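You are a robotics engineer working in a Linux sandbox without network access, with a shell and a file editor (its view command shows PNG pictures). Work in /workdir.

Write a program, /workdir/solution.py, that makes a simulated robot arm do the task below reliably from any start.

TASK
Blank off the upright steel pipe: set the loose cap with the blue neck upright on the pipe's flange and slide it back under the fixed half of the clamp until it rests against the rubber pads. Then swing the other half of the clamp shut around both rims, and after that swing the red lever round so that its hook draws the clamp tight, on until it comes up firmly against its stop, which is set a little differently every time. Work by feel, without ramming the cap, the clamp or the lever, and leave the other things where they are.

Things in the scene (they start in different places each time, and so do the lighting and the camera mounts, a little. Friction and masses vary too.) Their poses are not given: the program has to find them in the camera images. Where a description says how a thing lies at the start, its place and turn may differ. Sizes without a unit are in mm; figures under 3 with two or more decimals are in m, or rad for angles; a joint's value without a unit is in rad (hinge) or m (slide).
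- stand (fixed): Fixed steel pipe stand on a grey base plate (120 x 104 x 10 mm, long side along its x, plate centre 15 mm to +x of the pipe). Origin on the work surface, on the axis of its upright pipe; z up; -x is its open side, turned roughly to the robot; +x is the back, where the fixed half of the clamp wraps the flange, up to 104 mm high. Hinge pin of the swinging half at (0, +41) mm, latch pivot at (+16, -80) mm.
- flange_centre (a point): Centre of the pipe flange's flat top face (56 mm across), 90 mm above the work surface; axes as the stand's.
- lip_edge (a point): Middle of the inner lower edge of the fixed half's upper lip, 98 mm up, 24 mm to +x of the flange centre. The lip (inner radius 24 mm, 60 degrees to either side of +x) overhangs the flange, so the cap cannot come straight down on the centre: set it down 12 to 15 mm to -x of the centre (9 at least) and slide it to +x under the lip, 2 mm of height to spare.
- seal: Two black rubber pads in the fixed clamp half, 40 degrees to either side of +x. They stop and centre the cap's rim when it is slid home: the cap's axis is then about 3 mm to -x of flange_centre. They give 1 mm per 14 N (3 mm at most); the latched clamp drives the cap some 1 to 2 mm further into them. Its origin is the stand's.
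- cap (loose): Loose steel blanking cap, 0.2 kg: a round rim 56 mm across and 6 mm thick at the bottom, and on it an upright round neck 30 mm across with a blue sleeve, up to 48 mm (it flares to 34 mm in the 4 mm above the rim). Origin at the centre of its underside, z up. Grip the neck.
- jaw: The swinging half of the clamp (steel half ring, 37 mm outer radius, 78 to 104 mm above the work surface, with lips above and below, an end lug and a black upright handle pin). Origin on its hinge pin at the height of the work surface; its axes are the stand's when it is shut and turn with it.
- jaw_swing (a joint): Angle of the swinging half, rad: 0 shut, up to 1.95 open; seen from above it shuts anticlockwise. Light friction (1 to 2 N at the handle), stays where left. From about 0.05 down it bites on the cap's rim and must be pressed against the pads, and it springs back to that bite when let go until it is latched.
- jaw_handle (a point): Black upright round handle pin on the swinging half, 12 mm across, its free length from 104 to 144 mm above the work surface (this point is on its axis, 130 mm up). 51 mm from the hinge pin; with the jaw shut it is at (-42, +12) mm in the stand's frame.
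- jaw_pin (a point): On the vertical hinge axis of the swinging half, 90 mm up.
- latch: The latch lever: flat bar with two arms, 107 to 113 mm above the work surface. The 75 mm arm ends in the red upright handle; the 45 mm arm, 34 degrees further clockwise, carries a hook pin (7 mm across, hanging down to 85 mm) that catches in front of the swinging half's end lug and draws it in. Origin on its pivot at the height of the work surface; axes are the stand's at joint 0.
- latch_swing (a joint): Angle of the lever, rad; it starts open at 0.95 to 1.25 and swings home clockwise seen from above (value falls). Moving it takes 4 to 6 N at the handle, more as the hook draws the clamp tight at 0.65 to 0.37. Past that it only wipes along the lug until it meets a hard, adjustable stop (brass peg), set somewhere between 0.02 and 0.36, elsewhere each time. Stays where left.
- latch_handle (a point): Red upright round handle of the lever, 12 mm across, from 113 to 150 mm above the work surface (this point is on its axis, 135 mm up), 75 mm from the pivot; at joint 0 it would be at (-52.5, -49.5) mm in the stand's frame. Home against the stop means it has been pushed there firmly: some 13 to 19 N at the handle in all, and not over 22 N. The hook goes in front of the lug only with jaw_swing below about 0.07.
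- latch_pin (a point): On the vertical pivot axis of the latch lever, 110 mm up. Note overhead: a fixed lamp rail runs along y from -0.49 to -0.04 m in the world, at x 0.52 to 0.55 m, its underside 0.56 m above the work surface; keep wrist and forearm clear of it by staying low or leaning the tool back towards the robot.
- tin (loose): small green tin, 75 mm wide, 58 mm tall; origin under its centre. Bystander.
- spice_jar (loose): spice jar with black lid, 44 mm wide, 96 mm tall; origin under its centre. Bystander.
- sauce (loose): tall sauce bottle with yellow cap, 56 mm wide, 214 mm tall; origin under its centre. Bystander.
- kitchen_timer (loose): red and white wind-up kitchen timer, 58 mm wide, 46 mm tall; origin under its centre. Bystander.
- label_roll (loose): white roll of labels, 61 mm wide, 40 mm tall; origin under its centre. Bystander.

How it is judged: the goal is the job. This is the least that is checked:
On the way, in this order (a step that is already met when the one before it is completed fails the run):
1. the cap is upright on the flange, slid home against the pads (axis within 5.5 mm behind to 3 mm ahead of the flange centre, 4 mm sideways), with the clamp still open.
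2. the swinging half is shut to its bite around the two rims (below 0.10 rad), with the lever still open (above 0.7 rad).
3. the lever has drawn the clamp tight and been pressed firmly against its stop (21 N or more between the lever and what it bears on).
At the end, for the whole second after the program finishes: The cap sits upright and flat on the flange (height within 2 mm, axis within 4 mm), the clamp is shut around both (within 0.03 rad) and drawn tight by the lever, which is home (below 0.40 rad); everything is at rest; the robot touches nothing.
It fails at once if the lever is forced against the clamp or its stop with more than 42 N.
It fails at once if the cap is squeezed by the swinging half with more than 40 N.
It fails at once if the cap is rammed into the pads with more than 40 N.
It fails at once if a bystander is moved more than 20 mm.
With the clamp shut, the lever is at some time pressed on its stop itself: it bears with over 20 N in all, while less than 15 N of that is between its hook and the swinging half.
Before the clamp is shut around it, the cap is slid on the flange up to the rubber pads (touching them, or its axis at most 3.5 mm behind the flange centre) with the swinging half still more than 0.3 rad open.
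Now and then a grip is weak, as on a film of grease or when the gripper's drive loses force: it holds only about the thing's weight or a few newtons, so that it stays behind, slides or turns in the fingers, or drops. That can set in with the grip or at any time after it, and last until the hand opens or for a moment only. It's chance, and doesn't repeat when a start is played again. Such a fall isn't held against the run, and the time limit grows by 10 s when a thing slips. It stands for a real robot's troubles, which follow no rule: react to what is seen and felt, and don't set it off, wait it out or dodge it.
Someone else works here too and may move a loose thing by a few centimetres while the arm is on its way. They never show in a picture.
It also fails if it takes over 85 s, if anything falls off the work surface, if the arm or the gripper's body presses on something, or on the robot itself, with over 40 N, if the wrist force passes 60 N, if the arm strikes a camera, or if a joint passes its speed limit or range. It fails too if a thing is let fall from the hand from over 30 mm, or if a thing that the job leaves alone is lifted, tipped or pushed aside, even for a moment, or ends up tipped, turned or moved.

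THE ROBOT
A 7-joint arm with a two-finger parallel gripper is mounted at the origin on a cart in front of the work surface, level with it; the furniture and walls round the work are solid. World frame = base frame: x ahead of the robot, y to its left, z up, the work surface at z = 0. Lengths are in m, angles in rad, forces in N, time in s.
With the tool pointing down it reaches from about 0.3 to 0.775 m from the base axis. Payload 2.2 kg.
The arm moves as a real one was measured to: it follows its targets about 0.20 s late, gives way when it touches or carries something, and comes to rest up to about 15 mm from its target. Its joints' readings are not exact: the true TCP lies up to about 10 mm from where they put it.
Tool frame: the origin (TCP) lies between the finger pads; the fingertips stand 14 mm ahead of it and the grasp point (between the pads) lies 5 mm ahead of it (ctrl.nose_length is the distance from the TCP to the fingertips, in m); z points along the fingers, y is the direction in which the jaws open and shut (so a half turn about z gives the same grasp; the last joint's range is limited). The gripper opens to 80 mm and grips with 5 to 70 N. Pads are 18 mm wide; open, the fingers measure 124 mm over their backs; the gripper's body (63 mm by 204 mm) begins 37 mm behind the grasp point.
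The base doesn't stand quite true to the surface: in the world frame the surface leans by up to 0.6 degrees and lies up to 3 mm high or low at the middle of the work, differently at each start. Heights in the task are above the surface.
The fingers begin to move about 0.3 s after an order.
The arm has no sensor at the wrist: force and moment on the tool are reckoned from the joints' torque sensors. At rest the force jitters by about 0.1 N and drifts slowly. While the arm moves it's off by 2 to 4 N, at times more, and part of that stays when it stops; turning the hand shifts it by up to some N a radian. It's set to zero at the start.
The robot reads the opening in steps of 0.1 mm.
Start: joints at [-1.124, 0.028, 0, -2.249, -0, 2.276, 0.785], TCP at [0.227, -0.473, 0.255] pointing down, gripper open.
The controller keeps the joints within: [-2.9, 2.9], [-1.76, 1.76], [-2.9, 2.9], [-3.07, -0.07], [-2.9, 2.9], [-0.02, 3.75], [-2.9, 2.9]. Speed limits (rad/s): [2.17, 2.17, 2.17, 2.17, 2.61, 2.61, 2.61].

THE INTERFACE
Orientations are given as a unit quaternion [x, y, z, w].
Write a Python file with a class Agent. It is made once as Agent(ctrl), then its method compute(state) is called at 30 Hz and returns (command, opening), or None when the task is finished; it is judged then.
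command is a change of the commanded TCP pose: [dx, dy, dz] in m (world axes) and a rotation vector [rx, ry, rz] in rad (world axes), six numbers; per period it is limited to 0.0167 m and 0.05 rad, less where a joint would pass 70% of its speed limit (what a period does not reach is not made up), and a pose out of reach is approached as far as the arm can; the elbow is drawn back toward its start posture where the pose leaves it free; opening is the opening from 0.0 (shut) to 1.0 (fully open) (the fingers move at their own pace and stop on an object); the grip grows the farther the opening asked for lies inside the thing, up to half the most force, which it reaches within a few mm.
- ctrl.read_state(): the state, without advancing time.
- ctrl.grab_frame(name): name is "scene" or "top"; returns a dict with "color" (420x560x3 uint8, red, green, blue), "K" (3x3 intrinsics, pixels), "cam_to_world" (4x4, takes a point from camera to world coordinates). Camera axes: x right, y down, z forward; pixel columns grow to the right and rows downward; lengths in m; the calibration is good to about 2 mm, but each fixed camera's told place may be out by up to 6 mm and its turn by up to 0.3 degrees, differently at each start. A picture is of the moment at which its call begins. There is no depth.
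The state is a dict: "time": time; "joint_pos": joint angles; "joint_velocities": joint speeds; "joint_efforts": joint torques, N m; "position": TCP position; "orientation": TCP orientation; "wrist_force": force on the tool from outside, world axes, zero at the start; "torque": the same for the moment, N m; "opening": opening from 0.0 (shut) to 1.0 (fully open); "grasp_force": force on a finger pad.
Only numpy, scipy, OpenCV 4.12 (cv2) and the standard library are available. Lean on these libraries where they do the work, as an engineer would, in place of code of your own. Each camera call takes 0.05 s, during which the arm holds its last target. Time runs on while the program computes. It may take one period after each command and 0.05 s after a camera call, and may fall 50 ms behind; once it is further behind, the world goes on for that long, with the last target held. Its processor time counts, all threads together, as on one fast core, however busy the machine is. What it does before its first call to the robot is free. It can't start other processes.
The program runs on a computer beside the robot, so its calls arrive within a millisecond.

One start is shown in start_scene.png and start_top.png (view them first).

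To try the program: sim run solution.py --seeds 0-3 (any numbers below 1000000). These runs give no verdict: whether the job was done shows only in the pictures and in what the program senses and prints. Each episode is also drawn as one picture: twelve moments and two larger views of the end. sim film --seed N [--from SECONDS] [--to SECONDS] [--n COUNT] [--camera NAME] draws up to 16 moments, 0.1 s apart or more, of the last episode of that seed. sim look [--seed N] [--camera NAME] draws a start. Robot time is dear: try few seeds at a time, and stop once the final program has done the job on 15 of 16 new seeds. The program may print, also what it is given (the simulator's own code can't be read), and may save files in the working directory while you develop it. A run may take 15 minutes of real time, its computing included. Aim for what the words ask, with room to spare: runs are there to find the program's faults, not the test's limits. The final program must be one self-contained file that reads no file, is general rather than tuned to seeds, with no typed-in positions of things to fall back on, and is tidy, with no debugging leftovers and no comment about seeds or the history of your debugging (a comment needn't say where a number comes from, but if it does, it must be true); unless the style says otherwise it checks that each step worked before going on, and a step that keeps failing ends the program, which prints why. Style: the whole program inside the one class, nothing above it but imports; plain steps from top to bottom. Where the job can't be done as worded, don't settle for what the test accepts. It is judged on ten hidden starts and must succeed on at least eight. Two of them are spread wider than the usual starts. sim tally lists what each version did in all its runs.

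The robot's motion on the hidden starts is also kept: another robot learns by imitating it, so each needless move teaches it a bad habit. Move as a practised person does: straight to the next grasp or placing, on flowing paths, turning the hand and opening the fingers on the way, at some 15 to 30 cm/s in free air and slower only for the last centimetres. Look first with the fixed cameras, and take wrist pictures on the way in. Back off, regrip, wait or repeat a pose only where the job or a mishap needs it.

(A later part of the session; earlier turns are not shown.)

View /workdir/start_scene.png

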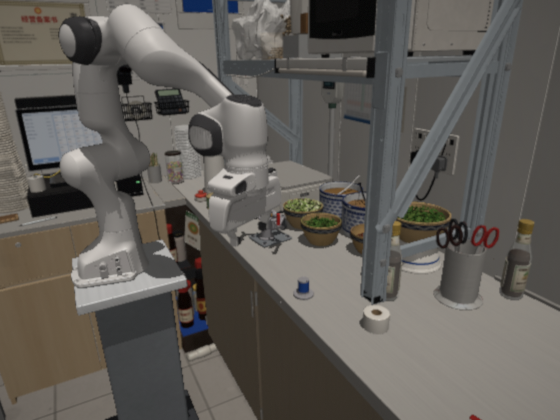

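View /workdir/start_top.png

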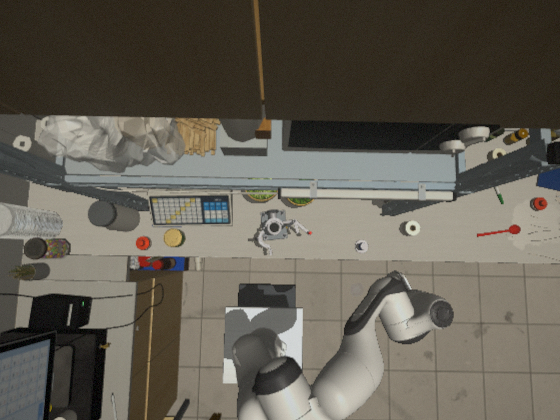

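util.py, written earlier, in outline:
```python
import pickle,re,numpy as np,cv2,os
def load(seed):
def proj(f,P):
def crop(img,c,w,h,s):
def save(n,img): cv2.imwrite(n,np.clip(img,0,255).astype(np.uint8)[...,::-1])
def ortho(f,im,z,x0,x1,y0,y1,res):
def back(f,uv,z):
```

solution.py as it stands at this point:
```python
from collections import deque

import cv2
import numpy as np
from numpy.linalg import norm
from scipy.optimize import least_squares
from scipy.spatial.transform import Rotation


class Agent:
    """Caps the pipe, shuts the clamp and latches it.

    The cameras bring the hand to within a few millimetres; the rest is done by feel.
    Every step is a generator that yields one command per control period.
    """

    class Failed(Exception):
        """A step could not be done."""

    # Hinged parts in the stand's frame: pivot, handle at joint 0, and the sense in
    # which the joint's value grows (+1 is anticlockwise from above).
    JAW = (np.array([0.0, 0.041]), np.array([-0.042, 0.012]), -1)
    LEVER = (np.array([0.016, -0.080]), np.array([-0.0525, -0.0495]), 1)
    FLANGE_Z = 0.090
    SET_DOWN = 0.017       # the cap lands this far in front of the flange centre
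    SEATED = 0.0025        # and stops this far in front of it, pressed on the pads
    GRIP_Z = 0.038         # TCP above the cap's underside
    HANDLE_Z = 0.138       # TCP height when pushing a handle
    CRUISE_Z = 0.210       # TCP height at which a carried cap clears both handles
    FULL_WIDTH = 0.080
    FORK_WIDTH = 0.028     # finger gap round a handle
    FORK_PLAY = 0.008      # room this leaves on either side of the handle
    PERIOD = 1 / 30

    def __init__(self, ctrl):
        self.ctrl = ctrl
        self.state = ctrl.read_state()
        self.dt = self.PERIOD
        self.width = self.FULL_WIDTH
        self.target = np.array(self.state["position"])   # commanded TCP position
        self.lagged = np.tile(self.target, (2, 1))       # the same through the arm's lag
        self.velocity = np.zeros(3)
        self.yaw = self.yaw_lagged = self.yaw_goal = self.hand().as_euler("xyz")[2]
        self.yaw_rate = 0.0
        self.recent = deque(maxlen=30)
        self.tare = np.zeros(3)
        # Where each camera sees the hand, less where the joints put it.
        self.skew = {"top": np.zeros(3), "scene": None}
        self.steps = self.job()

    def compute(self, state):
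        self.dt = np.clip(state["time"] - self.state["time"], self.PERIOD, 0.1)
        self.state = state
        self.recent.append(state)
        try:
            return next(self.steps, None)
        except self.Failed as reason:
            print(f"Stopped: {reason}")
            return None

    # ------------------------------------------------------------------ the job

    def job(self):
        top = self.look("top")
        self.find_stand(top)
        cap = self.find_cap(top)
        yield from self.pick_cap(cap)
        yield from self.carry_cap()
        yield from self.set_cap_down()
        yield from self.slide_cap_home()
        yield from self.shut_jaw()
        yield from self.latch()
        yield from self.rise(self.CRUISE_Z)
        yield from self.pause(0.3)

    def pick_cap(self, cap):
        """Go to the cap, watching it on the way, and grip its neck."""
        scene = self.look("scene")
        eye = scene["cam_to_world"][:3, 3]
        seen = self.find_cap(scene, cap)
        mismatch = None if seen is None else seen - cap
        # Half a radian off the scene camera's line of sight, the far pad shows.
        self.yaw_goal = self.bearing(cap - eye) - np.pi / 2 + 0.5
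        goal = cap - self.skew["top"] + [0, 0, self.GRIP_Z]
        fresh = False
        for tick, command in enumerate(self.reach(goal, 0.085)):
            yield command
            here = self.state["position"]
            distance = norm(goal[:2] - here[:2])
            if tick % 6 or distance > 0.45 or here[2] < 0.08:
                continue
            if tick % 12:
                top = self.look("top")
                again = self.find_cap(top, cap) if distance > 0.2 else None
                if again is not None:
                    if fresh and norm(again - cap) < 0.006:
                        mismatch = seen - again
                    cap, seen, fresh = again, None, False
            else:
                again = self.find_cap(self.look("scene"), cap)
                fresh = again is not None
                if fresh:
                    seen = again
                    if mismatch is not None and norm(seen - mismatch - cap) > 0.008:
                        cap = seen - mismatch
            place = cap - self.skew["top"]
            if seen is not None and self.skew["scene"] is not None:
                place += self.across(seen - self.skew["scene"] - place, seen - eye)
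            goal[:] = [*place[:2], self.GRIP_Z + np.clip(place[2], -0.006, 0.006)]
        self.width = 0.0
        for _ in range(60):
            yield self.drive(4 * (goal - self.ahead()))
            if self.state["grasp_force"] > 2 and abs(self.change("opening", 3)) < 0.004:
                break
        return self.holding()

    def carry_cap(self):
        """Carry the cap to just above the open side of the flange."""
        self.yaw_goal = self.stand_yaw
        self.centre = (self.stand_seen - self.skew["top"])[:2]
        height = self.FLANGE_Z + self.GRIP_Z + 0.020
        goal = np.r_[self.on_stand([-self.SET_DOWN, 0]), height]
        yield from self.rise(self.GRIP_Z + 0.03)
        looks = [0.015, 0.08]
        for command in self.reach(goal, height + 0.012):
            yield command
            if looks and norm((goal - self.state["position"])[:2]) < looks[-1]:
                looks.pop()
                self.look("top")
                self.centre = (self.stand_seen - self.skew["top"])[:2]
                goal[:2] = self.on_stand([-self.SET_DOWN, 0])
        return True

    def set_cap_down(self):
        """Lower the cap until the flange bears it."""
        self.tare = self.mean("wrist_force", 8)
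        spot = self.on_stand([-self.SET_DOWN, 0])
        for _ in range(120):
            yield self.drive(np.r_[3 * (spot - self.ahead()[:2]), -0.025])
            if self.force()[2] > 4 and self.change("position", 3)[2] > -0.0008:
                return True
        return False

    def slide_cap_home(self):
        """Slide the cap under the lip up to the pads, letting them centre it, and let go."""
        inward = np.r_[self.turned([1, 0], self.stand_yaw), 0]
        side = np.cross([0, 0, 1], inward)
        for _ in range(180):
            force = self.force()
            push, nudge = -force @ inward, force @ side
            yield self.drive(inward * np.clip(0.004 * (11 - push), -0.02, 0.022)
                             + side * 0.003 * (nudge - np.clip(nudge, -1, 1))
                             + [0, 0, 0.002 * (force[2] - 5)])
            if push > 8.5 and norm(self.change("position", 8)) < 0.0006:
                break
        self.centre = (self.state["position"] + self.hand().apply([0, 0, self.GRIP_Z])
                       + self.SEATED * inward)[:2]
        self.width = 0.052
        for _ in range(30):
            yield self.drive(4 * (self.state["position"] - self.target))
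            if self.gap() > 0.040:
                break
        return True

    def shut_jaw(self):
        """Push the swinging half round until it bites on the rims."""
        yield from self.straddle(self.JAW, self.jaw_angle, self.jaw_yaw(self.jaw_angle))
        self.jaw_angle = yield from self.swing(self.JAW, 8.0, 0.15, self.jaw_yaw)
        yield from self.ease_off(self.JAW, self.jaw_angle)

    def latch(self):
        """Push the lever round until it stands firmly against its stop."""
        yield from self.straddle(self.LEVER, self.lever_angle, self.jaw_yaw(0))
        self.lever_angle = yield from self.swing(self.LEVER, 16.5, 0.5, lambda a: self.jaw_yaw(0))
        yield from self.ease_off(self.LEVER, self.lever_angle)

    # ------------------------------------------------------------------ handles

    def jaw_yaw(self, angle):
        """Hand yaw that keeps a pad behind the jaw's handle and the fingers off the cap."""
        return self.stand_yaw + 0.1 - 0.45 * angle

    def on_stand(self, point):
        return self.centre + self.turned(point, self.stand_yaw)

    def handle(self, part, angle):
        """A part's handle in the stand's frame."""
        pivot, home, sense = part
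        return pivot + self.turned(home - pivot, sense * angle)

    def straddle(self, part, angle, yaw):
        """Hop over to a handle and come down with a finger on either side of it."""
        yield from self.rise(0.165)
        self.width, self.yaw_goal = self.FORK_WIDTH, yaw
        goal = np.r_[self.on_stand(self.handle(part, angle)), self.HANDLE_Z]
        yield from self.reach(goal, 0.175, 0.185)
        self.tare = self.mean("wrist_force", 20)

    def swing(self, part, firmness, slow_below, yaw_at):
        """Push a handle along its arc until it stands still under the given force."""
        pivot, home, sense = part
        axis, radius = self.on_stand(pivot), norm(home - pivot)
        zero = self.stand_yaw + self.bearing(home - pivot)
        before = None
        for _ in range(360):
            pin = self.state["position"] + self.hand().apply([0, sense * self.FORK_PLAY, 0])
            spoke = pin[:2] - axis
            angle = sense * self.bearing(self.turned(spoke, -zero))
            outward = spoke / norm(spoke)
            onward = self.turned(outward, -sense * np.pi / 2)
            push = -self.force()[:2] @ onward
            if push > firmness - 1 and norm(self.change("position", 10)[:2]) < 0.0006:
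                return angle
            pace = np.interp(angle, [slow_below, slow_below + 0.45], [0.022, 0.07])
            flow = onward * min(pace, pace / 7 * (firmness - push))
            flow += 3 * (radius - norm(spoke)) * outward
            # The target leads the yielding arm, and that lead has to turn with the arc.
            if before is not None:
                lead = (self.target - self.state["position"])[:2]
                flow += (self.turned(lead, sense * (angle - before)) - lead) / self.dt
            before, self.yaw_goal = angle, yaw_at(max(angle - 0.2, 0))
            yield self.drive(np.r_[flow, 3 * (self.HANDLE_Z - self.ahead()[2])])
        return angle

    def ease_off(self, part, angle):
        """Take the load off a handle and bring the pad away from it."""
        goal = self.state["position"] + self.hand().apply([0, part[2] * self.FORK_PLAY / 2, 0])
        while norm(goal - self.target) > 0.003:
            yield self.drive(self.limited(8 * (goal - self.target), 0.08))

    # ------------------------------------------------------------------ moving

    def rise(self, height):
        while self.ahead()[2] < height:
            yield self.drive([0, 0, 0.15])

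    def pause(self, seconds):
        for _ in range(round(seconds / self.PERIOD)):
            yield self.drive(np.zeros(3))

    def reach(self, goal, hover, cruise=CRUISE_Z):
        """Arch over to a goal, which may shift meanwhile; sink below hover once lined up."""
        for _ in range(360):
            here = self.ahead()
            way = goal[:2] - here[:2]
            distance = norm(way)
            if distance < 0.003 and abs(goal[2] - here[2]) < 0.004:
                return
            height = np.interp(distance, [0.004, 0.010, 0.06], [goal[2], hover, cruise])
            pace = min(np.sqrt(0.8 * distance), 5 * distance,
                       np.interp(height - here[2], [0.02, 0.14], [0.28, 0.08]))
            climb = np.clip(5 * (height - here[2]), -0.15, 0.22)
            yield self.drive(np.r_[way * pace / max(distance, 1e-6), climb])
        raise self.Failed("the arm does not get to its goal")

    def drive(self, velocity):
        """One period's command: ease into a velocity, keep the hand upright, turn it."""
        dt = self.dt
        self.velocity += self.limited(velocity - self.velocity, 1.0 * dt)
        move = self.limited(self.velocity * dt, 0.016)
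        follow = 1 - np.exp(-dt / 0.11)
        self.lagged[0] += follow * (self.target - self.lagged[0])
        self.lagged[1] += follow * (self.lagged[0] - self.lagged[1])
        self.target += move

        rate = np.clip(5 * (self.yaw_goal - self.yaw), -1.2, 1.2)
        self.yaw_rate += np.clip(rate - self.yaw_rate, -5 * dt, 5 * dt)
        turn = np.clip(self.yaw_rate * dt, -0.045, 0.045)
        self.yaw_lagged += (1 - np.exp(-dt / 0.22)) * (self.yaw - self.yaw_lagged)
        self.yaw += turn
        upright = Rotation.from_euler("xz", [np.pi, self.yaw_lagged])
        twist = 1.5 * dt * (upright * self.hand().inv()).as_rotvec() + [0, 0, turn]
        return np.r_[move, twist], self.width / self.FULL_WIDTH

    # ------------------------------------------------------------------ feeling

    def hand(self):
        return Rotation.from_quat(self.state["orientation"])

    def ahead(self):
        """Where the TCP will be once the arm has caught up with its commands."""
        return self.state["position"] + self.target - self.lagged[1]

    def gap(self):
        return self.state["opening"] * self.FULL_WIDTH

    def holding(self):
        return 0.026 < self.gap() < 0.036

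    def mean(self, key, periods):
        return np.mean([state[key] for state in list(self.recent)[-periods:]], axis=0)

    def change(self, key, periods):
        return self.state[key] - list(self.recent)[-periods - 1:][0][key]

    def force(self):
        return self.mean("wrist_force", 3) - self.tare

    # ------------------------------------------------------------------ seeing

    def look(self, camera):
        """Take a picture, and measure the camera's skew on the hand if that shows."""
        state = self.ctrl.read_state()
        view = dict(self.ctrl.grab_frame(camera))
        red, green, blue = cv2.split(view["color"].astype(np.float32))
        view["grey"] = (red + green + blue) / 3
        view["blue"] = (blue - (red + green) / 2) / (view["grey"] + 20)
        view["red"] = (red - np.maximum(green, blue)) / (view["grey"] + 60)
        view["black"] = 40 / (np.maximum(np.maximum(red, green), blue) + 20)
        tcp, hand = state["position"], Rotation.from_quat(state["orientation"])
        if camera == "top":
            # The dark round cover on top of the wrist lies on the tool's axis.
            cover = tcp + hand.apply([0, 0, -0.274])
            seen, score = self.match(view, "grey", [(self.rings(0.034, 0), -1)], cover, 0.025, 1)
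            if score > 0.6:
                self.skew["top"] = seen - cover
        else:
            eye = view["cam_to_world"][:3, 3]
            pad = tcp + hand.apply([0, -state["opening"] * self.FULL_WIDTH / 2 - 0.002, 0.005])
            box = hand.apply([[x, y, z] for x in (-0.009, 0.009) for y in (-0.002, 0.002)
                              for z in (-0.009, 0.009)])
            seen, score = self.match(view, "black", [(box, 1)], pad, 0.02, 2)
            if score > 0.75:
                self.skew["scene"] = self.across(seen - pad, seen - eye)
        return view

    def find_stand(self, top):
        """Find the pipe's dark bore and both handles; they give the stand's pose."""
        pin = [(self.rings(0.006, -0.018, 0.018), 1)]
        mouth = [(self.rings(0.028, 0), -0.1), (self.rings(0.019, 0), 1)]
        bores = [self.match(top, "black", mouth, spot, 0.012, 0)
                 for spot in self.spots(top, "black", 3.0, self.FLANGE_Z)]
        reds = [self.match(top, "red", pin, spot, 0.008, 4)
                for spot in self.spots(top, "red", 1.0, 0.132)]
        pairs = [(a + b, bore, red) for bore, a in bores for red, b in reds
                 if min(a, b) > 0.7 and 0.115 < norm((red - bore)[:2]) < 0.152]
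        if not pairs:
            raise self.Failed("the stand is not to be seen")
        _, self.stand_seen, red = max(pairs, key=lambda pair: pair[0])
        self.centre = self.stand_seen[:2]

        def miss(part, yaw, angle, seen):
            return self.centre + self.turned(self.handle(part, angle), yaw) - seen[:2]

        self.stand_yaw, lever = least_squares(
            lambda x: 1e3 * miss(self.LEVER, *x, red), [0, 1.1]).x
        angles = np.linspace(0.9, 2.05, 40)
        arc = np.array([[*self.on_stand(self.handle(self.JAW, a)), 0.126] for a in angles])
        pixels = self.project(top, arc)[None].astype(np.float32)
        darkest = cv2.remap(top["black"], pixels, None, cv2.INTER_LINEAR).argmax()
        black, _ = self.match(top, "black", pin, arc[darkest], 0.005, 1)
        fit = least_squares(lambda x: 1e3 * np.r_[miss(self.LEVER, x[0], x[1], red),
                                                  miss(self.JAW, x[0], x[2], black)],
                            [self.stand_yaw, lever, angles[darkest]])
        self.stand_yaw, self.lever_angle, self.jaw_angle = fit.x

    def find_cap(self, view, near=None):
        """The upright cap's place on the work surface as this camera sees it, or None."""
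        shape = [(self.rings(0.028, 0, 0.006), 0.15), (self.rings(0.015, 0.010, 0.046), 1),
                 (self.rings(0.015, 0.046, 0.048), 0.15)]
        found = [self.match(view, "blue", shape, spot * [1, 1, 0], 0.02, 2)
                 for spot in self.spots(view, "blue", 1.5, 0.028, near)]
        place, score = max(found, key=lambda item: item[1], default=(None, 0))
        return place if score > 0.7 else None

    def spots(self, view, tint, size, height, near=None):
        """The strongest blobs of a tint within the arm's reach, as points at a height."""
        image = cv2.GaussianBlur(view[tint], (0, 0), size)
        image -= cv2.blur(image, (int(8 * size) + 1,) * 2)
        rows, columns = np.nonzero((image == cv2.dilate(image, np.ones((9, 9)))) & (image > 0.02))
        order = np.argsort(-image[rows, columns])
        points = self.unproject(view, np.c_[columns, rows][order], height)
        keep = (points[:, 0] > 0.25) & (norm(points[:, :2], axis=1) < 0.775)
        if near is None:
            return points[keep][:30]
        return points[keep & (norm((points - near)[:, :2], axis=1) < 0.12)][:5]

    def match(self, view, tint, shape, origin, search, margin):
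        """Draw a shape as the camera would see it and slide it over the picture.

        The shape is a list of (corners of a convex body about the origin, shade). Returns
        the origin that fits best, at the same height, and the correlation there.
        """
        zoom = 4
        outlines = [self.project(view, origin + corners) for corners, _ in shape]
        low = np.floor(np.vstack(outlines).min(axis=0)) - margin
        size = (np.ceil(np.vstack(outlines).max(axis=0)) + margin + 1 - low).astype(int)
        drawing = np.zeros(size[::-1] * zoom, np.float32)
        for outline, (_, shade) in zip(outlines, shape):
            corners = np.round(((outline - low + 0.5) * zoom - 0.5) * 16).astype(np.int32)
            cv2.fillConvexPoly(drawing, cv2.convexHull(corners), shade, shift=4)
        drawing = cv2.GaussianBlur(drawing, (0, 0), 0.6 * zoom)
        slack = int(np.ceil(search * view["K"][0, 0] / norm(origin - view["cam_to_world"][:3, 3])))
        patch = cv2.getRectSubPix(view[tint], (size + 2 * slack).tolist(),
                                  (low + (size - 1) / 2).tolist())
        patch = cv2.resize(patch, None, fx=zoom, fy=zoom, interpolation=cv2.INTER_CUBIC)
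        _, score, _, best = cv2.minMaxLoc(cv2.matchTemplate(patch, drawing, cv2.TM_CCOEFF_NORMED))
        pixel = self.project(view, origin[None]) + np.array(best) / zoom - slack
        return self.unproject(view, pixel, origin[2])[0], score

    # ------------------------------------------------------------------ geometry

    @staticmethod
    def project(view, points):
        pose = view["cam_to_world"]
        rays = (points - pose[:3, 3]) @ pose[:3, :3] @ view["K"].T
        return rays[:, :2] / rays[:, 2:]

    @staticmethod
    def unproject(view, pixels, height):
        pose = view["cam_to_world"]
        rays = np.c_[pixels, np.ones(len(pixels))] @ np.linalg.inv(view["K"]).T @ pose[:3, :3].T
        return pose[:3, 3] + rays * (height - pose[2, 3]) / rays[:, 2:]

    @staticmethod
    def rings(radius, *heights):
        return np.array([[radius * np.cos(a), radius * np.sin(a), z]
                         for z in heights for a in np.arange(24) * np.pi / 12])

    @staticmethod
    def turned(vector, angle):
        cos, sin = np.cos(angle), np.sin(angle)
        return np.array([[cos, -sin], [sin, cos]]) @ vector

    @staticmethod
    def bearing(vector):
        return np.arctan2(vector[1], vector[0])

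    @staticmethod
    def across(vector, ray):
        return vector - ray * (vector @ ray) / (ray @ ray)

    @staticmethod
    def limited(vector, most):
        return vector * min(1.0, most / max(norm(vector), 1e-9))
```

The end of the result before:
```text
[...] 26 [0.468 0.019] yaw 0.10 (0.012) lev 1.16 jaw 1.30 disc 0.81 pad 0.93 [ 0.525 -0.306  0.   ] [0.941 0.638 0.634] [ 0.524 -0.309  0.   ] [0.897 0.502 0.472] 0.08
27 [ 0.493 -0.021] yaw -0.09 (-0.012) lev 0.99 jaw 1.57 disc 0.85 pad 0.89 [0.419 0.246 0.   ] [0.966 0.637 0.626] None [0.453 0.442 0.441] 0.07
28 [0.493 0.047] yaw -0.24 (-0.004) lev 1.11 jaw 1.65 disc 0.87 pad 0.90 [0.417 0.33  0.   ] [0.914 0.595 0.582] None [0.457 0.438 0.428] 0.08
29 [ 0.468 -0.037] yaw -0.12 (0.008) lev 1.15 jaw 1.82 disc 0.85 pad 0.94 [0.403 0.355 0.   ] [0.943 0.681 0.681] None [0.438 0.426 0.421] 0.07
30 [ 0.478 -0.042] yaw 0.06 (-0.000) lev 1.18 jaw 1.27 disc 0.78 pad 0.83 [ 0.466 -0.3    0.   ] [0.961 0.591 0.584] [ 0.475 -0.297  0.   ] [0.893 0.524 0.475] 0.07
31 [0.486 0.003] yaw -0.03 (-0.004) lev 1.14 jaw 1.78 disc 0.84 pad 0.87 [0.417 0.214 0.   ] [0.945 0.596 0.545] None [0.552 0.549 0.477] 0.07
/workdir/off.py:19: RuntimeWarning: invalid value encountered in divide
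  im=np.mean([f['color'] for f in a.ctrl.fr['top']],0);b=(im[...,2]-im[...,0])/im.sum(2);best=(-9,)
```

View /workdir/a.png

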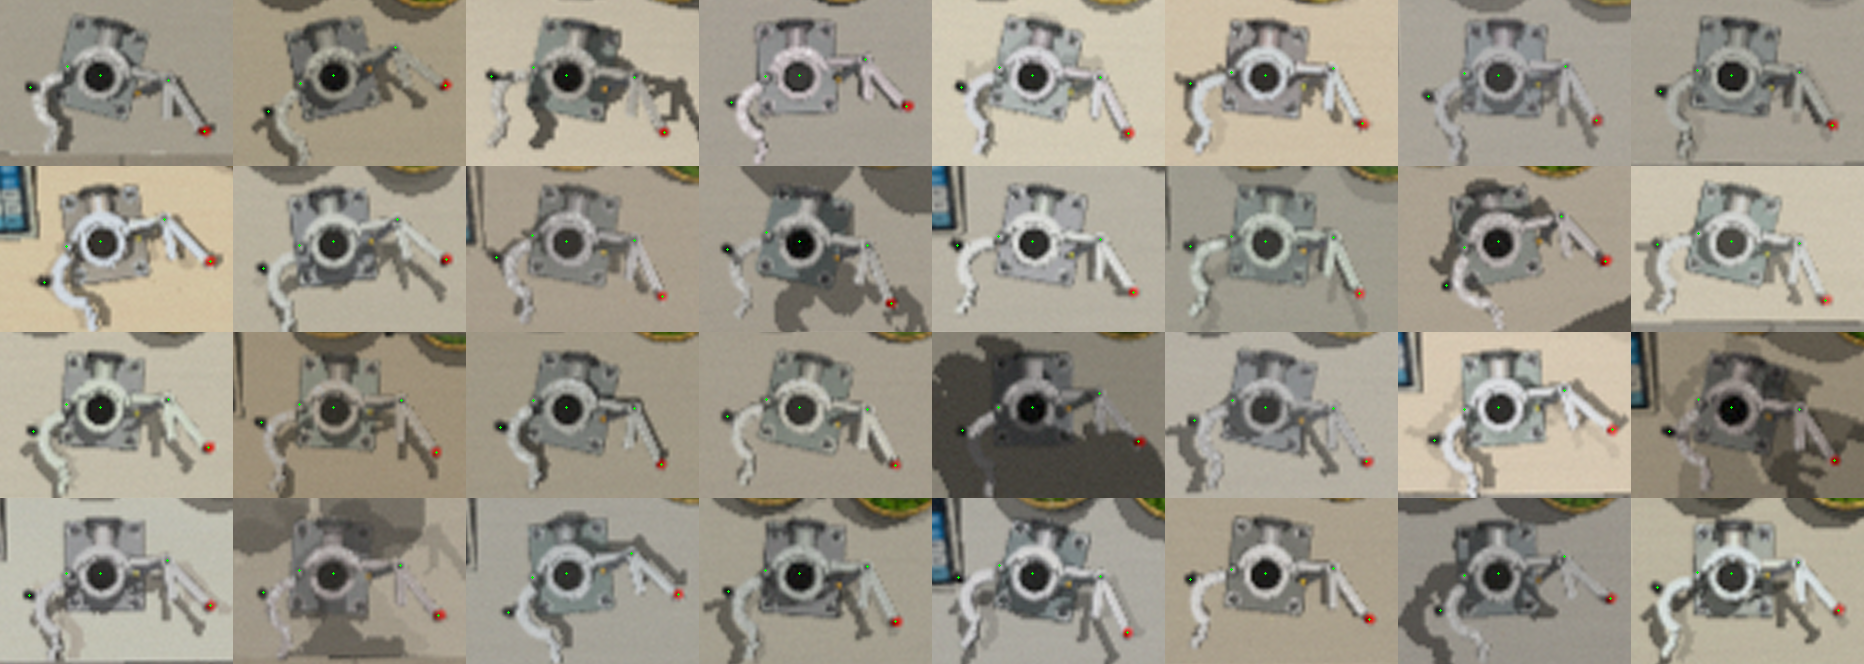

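```bash
cd /workdir; sed -i 's/points\[keep\]\[:30\]/points[keep][:100]/; s/return place if score > 0.7 else None/return place if score > 0.76 else None/' solution.py; python3 off.py 2>/dev/null| cut -c1-3,55-; python3 - <<'E'
from util import *
r=[]
for s in range(8,32):
    f=load(s)['scene'][0];o=crop(f['color'],proj(f,[.55,-.42,0.07])[0],240,150,1.6);cv2.putText(o,str(s),(5,230),0,.7,(255,255,0));r.append(o)
r.append(r[0]*0)
save('b.png',np.vstack([np.hstack(r[i:i+5]) for i in range(0,25,5)]))
E
```

View /workdir/b.png

```text
0 [ disc 0.89 pad 0.91 [0.408 0.371 0.   ] [0.922 0.664 0.664] None [0.578 0.495 0.472] 0.17
1 [disc 0.88 pad 0.89 [0.41  0.313 0.   ] [0.94  0.663 0.661] None [0.534 0.517 0.463] 0.16
2 [ disc 0.87 pad 0.91 [0.41  0.373 0.   ] [0.906 0.63  0.63 ] None [0.566 0.509 0.506] 0.17
3 [disc 0.87 pad 0.90 [0.43  0.353 0.   ] [0.93 0.67 0.67] None [0.496 0.48  0.467] 0.15
4 [ disc 0.83 pad 0.90 [0.419 0.383 0.   ] [0.928 0.673 0.671] None [0.576 0.542 0.54 ] 0.20
5 [disc 0.78 pad 0.88 [ 0.401 -0.387  0.   ] [0.884 0.583 0.582] [ 0.401 -0.394  0.   ] [0.878 0.573 0.509] 0.20
6 [ disc 0.85 pad 0.90 [ 0.44  -0.352  0.   ] [0.919 0.628 0.62 ] [ 0.445 -0.334  0.   ] [0.924 0.563 0.544] 0.15
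7 [ disc 0.84 pad 0.89 [0.409 0.272 0.   ] [0.841 0.659 0.658] None [0.598 0.573 0.535] 0.18
8 [sc 0.83 pad 0.93 [ 0.409 -0.386  0.   ] [0.882 0.6   0.598] [ 0.417 -0.38   0.   ] [0.919 0.504 0.499] 0.20
9 [disc 0.87 pad 0.86 [ 0.409 -0.343  0.   ] [0.943 0.61  0.591] [ 0.406 -0.33   0.   ] [0.898 0.524 0.506] 0.16
10 isc 0.84 pad 0.91 [0.426 0.341 0.   ] [0.955 0.642 0.64 ] None [0.565 0.563 0.51 ] 0.13
11 0 disc 0.90 pad 0.94 [ 0.403 -0.275  0.   ] [0.942 0.608 0.607] [ 0.401 -0.279  0.   ] [0.895 0.577 0.575] 0.16
12 isc 0.84 pad 0.93 [0.432 0.275 0.   ] [0.869 0.624 0.612] None [0.604 0.56  0.492] 0.15
13 disc 0.87 pad 0.92 [0.412 0.349 0.   ] [0.94  0.68  0.677] None [0.546 0.496 0.469] 0.13
14 disc 0.81 pad 0.89 [ 0.411 -0.328  0.   ] [0.97  0.607 0.605] [ 0.413 -0.318  0.   ] [0.944 0.625 0.471] 0.15
15 9 disc 0.79 pad 0.90 [ 0.39  -0.394  0.   ] [0.861 0.588 0.586] [ 0.389 -0.406  0.   ] [0.883 0.577 0.564] 0.16
16  disc 0.86 pad 0.90 [0.418 0.322 0.   ] [0.87  0.623 0.618] None [0.529 0.521 0.498] 0.17
17 disc 0.89 pad 0.91 [ 0.407 -0.422  0.   ] [0.957 0.673 0.67 ] [ 0.415 -0.422  0.   ] [0.885 0.563 0.488] 0.17
18 6 disc 0.84 pad 0.91 [ 0.427 -0.266  0.   ] [0.943 0.579 0.575] [ 0.429 -0.27   0.   ] [0.935 0.555 0.537] 0.14
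19 5 disc 0.82 pad 0.92 [ 0.416 -0.253  0.   ] [0.911 0.623 0.621] [ 0.401 -0.264  0.   ] [0.878 0.551 0.532] 0.14
20  disc 0.82 pad 0.72 [ 0.447 -0.358  0.   ] [0.95  0.675 0.604] [ 0.455 -0.341  0.   ] [0.925 0.515 0.5  ] 0.14
21 6 disc 0.85 pad 0.91 [ 0.45  -0.355  0.   ] [0.956 0.663 0.661] [ 0.457 -0.336  0.   ] [0.909 0.555 0.551] 0.13
22 isc 0.83 pad 0.92 [ 0.416 -0.304  0.   ] [0.909 0.69  0.69 ] [ 0.413 -0.304  0.   ] [0.93  0.567 0.491] 0.18
23 isc 0.86 pad 0.91 [0.41  0.375 0.   ] [0.946 0.634 0.624] None [0.591 0.503 0.471] 0.15
24 disc 0.83 pad 0.94 [0.398 0.351 0.   ] [0.867 0.687 0.684] None [0.578 0.533 0.519] 0.17
25 5 disc 0.89 pad 0.89 [0.387 0.277 0.   ] [0.951 0.63  0.63 ] None [0.546 0.495 0.475] 0.15
26 sc 0.81 pad 0.93 [ 0.525 -0.306  0.   ] [0.941 0.638 0.634] [ 0.524 -0.309  0.   ] [0.897 0.502 0.482] 0.15
27 7 disc 0.85 pad 0.89 [0.419 0.246 0.   ] [0.966 0.637 0.626] None [0.482 0.465 0.453] 0.15
28 disc 0.87 pad 0.90 [0.417 0.33  0.   ] [0.914 0.595 0.582] None [0.641 0.554 0.501] 0.18
29  disc 0.85 pad 0.94 [0.403 0.355 0.   ] [0.943 0.681 0.681] [0.544 0.419 0.   ] [0.773 0.761 0.438] 0.15
30  disc 0.78 pad 0.83 [ 0.466 -0.3    0.   ] [0.961 0.61  0.591] [ 0.475 -0.297  0.   ] [0.893 0.546 0.524] 0.15
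31 disc 0.84 pad 0.87 [0.417 0.214 0.   ] [0.945 0.596 0.551] None [0.552 0.549 0.541] 0.16
```

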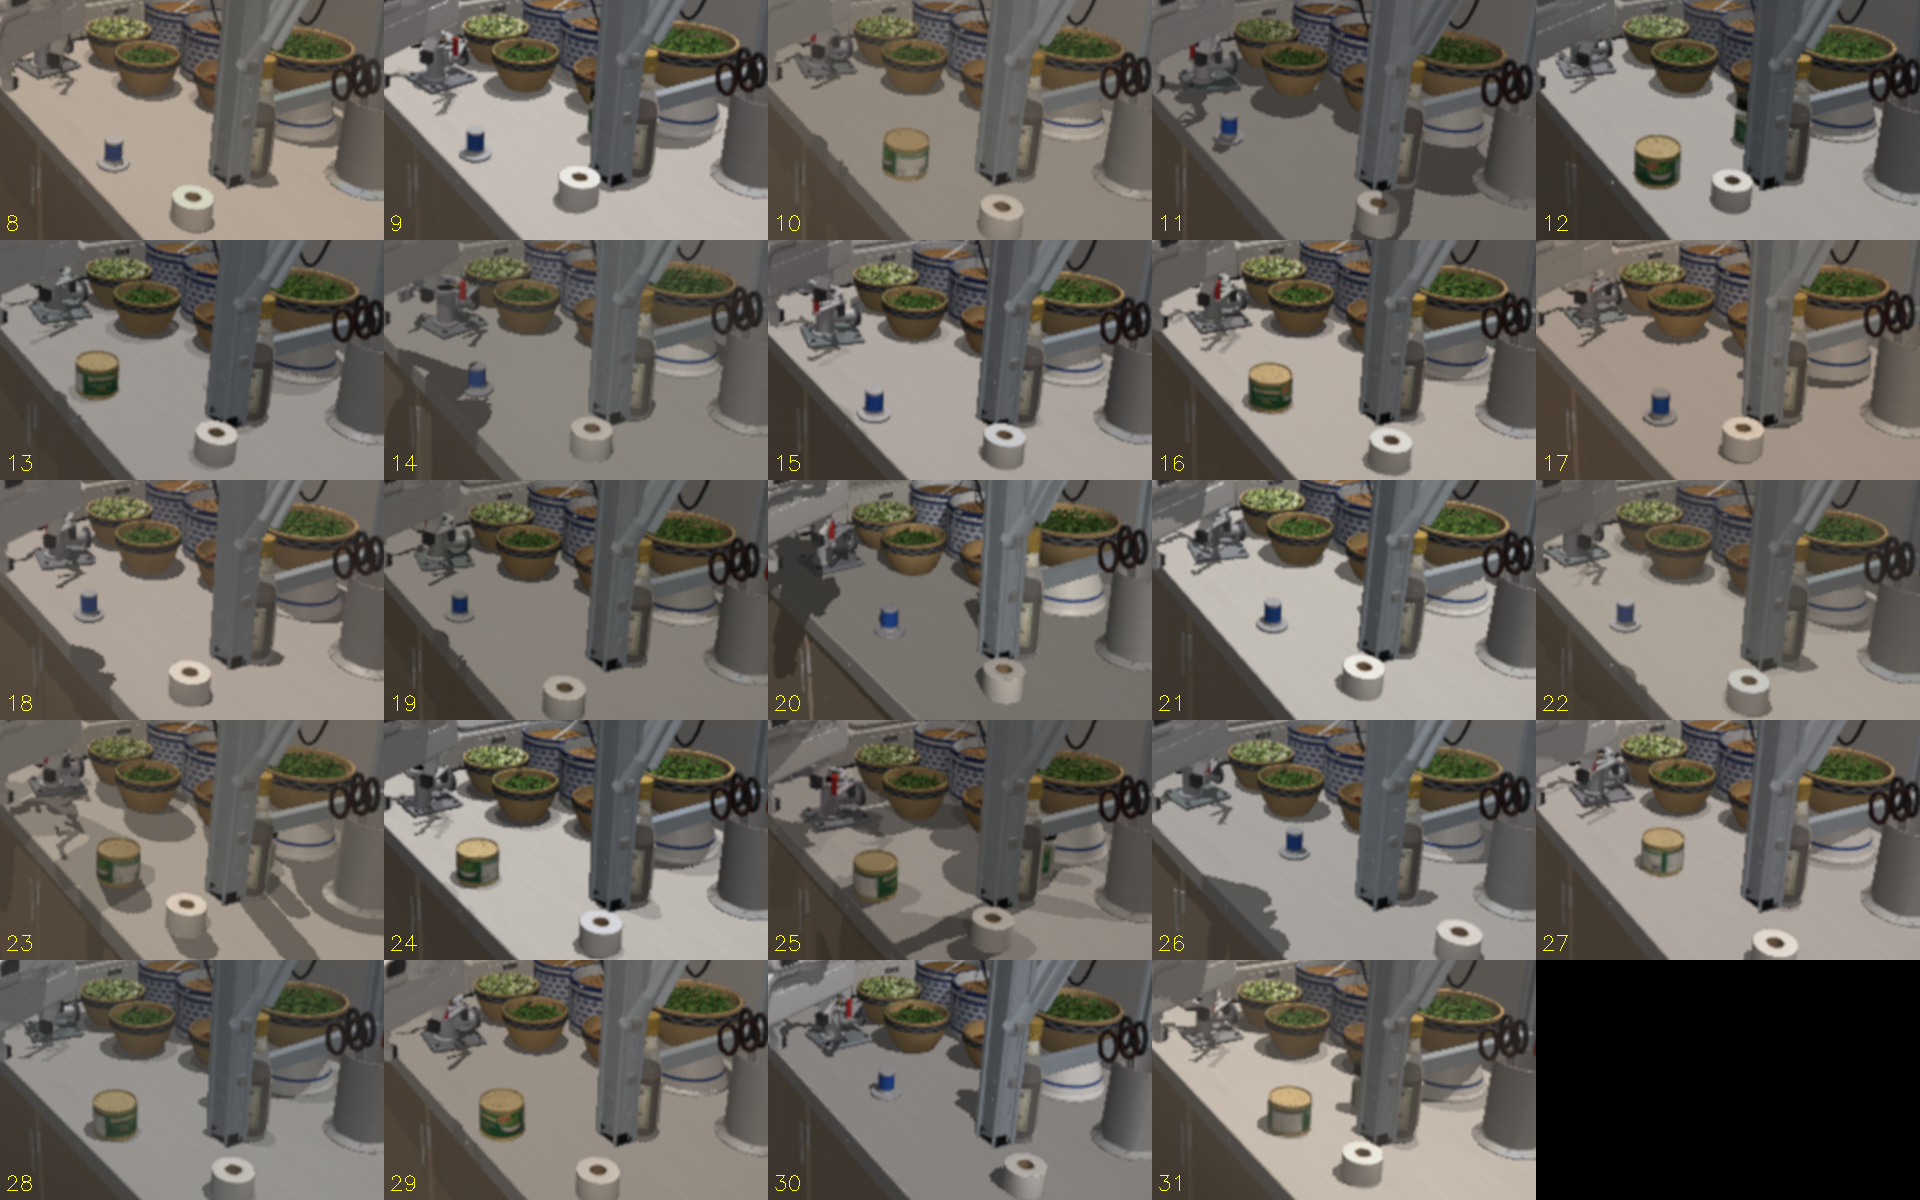

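```bash
cd /workdir; sed -i 's/score > 0.76 else/score > 0.78 else/' solution.py; cat > dbg.py <<'E'

import pickle
Base=Agent
class Agent(Base):
    def __init__(s,c):
        s.log=[];s.fr=[];s.ph=None;s.sc=[];np.set_printoptions(precision=1,suppress=True,linewidth=200);super().__init__(c)
    def match(s,*a):
        r=super().match(*a);s.sc.append(r[1]);return r
    def look(s,n):
        st=s.ctrl.read_state();s.sc=[];v=super().look(n)
        s.fr.append([n,st,{k:v[k] for k in('color','K','cam_to_world')},'%.2f %s tcp %s sc %.2f skew %s'%(st['time'],n,st['position']*1e3,s.sc[0] if s.sc else 0,None if s.skew[n] is None else s.skew[n]*1e3)]);return v
    def find_cap(s,*a):
        s.sc=[];r=super().find_cap(*a);s.fr[-1][3]+=' cap %s %.2f'%(None if r is None else r*1e3,max(s.sc,default=0));return r
    def compute(s,st):
        try: r=super().compute(st)
        except Exception:
            import traceback;print(traceback.format_exc());r=None
        g=s.steps;ph=[];loc={}
        while g is not None and getattr(g,'gi_frame',None):
            ph.append(g.__name__);loc.update({k:float(v) for k,v in g.gi_frame.f_locals.items() if k in('angle','push')});g=g.gi_yieldfrom
        ph='/'.join(ph[1:]);s.log.append((st,s.target.copy(),s.tare.copy(),ph,loc))
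        if ph!=s.ph:
            print('%.1f'%st['time'],ph,st['position']*1e3,'gap %.1f g %.0f'%(s.gap()*1e3,st['grasp_force']),'F',s.force(),'ctr',getattr(s,'centre',np.zeros(2))*1e3,{k:round(v,3) for k,v in s.log[max(len(s.log)-2,0)][4].items()} if s.ph and s.ph.endswith('swing') else '');s.ph=ph
        if r is None or len(s.log)%3000==0:
            for n in('scene','top'): s.fr.append([n,st,s.ctrl.grab_frame(n),'end'])
            k=int(abs(s.fr[-1][2]['cam_to_world'][0,3])*1e7);pickle.dump((s.log,s.fr,getattr(s,'stand_yaw',0),getattr(s,'stand_seen',0)),open(f'data/r_{k}.pkl','wb'));print('KEY',k)
        return r
E
cat > go.sh <<'E'
cat solution.py dbg.py > dev.py; sim run dev.py --seeds $1 > run.log; cat run.log >> all.log
python3 - <<'P'
import re,os
for b in re.split(r'(?m)^seed ',open('run.log').read())[1:]:
    m=re.search(r'KEY (\d+)',b)
    if m: os.rename(f'data/r_{m[1]}.pkl','data/r%s.pkl'%re.match(r'\d+',b)[0])
P
E
cat > pl.py <<'E'
from util import *
import sys
from scipy.spatial.transform import Rotation as R
log,fr,yaw,_=pickle.load(open(f'data/r{sys.argv[1]}.pkl','rb'))
if len(sys.argv)>2: log=[l for l in log if float(sys.argv[2])<l[0]['time']<float(sys.argv[3])]
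else:
    for f in fr: print(f[3])
g=lambda k:np.array([l[0][k] for l in log]);t=g('time');P=g('position')
save('a.png',plot(t,[('vel',np.gradient(P,t,axis=0)*1e3),('pos',np.clip(P-np.median(P,0),-.08,.08)*1e3),('target-pos',(np.array([l[1] for l in log])-P).clip(-.035,.035)*1e3),('F-tare',g('wrist_force')-[l[2][:3] for l in log]),('T',g('torque')),('tilt deg',np.degrees(R.from_quat(g('orientation')).as_matrix()[:,:2,2])),('gap, grip',np.c_[g('opening')*80,g('grasp_force')])],H=200))
E
sh go.sh 6-7; cat run.log; python3 pl.py 6; python3 pl.py 7
```

View /workdir/a.png

```text
seed 6: stopped at 17.22 s: the force at the wrist passed 60 N (17.22 s, 0.1 s of it while the program computed)
  peaks (forces smoothed over 0.04 s; joint_speed as a share of its limit): {'wrist_N': 60.01, 'joint_speed': 0.61}
  printed:
    0.0 pick_cap [ 226.9 -473.6  255. ] gap 80.0 g 0 F [0. 0. 0.] ctr [476.9  -0.4] 
    3.3 carry_cap/rise [ 446.  -351.6   45.5] gap 28.4 g 35 F [-4.3 -0.3  4.1] ctr [476.1   1.9] 
    3.6 carry_cap [ 446.2 -351.7   45.9] gap 28.4 g 35 F [-3.5 -1.1  0.4] ctr [476.1   1.9] 
    5.9 set_cap_down [452.6  -1.9 156.7] gap 28.4 g 35 F [-0.4  0.1 -0.4] ctr [476.1   1. ] 
    7.0 slide_cap_home [460.9   1.4 135.2] gap 28.4 g 35 F [-1.7  1.4  4.2] ctr [476.1   1. ] 
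    9.3 shut_jaw/straddle/rise [484.3  -0.9 135.6] gap 40.8 g 0 F [-1.4  0.3  0.7] ctr [486.4   0.2] 
    9.6 shut_jaw/straddle/reach [486.2  -2.1 140.2] gap 51.9 g 0 F [ 0.3 -0.2 -1.1] ctr [486.4   0.2] 
    11.0 shut_jaw/swing [456.4  77.7 144.8] gap 28.0 g 0 F [-0.6 -1.4 -1.1] ctr [486.4   0.2] 
    14.3 shut_jaw/ease_off [447.6   6.1 139.8] gap 28.0 g 3 F [-7.1  3.8  0.4] ctr [486.4   0.2] {'angle': -0.033, 'push': 6.988}
    14.7 latch/straddle/rise [447.6   6.4 139.8] gap 28.0 g 1 F [-5.   1.1 -0.9] ctr [486.4   0.2] 
    15.0 latch/straddle/reach [447.6   6.9 141.7] gap 28.0 g 0 F [-1.7 -1.3 -3.3] ctr [486.4   0.2] 
seed 7: stopped at 18.50 s: the force at the wrist passed 60 N (18.5 s, 0.12 s of it while the program computed)
  peaks (forces smoothed over 0.04 s; joint_speed as a share of its limit): {'wrist_N': 60.2, 'joint_speed': 0.61}
  printed:
    0.0 pick_cap [ 226.9 -473.6  255. ] gap 80.0 g 0 F [0. 0. 0.] ctr [465.6 -21.3] 
    5.2 carry_cap/rise [418.9 272.9  45.2] gap 28.4 g 35 F [-4.7  0.6  8.6] ctr [465.6 -21.3] 
    5.5 carry_cap [419.2 273.8  45.9] gap 28.4 g 35 F [-3.7  1.5 -1.2] ctr [465.6 -21.3] 
    7.7 set_cap_down [442.8 -13.  157.3] gap 28.4 g 35 F [ 0.4 -0.2 -0. ] ctr [463.5 -20.6] 
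    8.7 slide_cap_home [447.5 -17.5 133.5] gap 28.4 g 35 F [-0.9 -3.3  5. ] ctr [463.5 -20.6] 
    11.0 shut_jaw/straddle/rise [472.7 -25.4 134. ] gap 40.8 g 0 F [-0.3  0.6  0.1] ctr [474.  -24.8] 
    11.4 shut_jaw/straddle/reach [474.7 -25.8 138.7] gap 51.9 g 0 F [ 1.3 -1.6 -1.5] ctr [474.  -24.8] 
    12.7 shut_jaw/swing [449.7  53.5 142.6] gap 28.0 g 0 F [0.3 1.8 0.5] ctr [474.  -24.8] 
    15.8 shut_jaw/ease_off [432.4 -14.9 139.4] gap 28.0 g 3 F [-6.   5.1 -1.9] ctr [474.  -24.8] {'angle': 0.001, 'push': 6.919}
    16.0 latch/straddle/rise [432.5 -14.7 139.3] gap 28.0 g 1 F [-4.7  2.8 -1.8] ctr [474.  -24.8] 
    16.3 latch/straddle/reach [433.1 -13.8 141.5] gap 28.0 g 0 F [-2.8 -0.1 -3.3] ctr [474.  -24.8] 
seed 6 drawn, picture: /workdir/pics/film_37_6.png
seed 7 drawn, picture: /workdir/pics/film_37_7.png
2 run
Traceback (most recent call last):
  File "/workdir/pl.py", line 4, in <module>
    log,fr,yaw,_=pickle.load(open(f'data/r{sys.argv[1]}.pkl','rb'))
                             ~~~~^^^^^^^^^^^^^^^^^^^^^^^^^^^^^^^^^
FileNotFoundError: [Errno 2] No such file or directory: 'data/r6.pkl'
Traceback (most recent call last):
  File "/workdir/pl.py", line 4, in <module>
    log,fr,yaw,_=pickle.load(open(f'data/r{sys.argv[1]}.pkl','rb'))
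                             ~~~~^^^^^^^^^^^^^^^^^^^^^^^^^^^^^^^^^
FileNotFoundError: [Errno 2] No such file or directory: 'data/r7.pkl'
```

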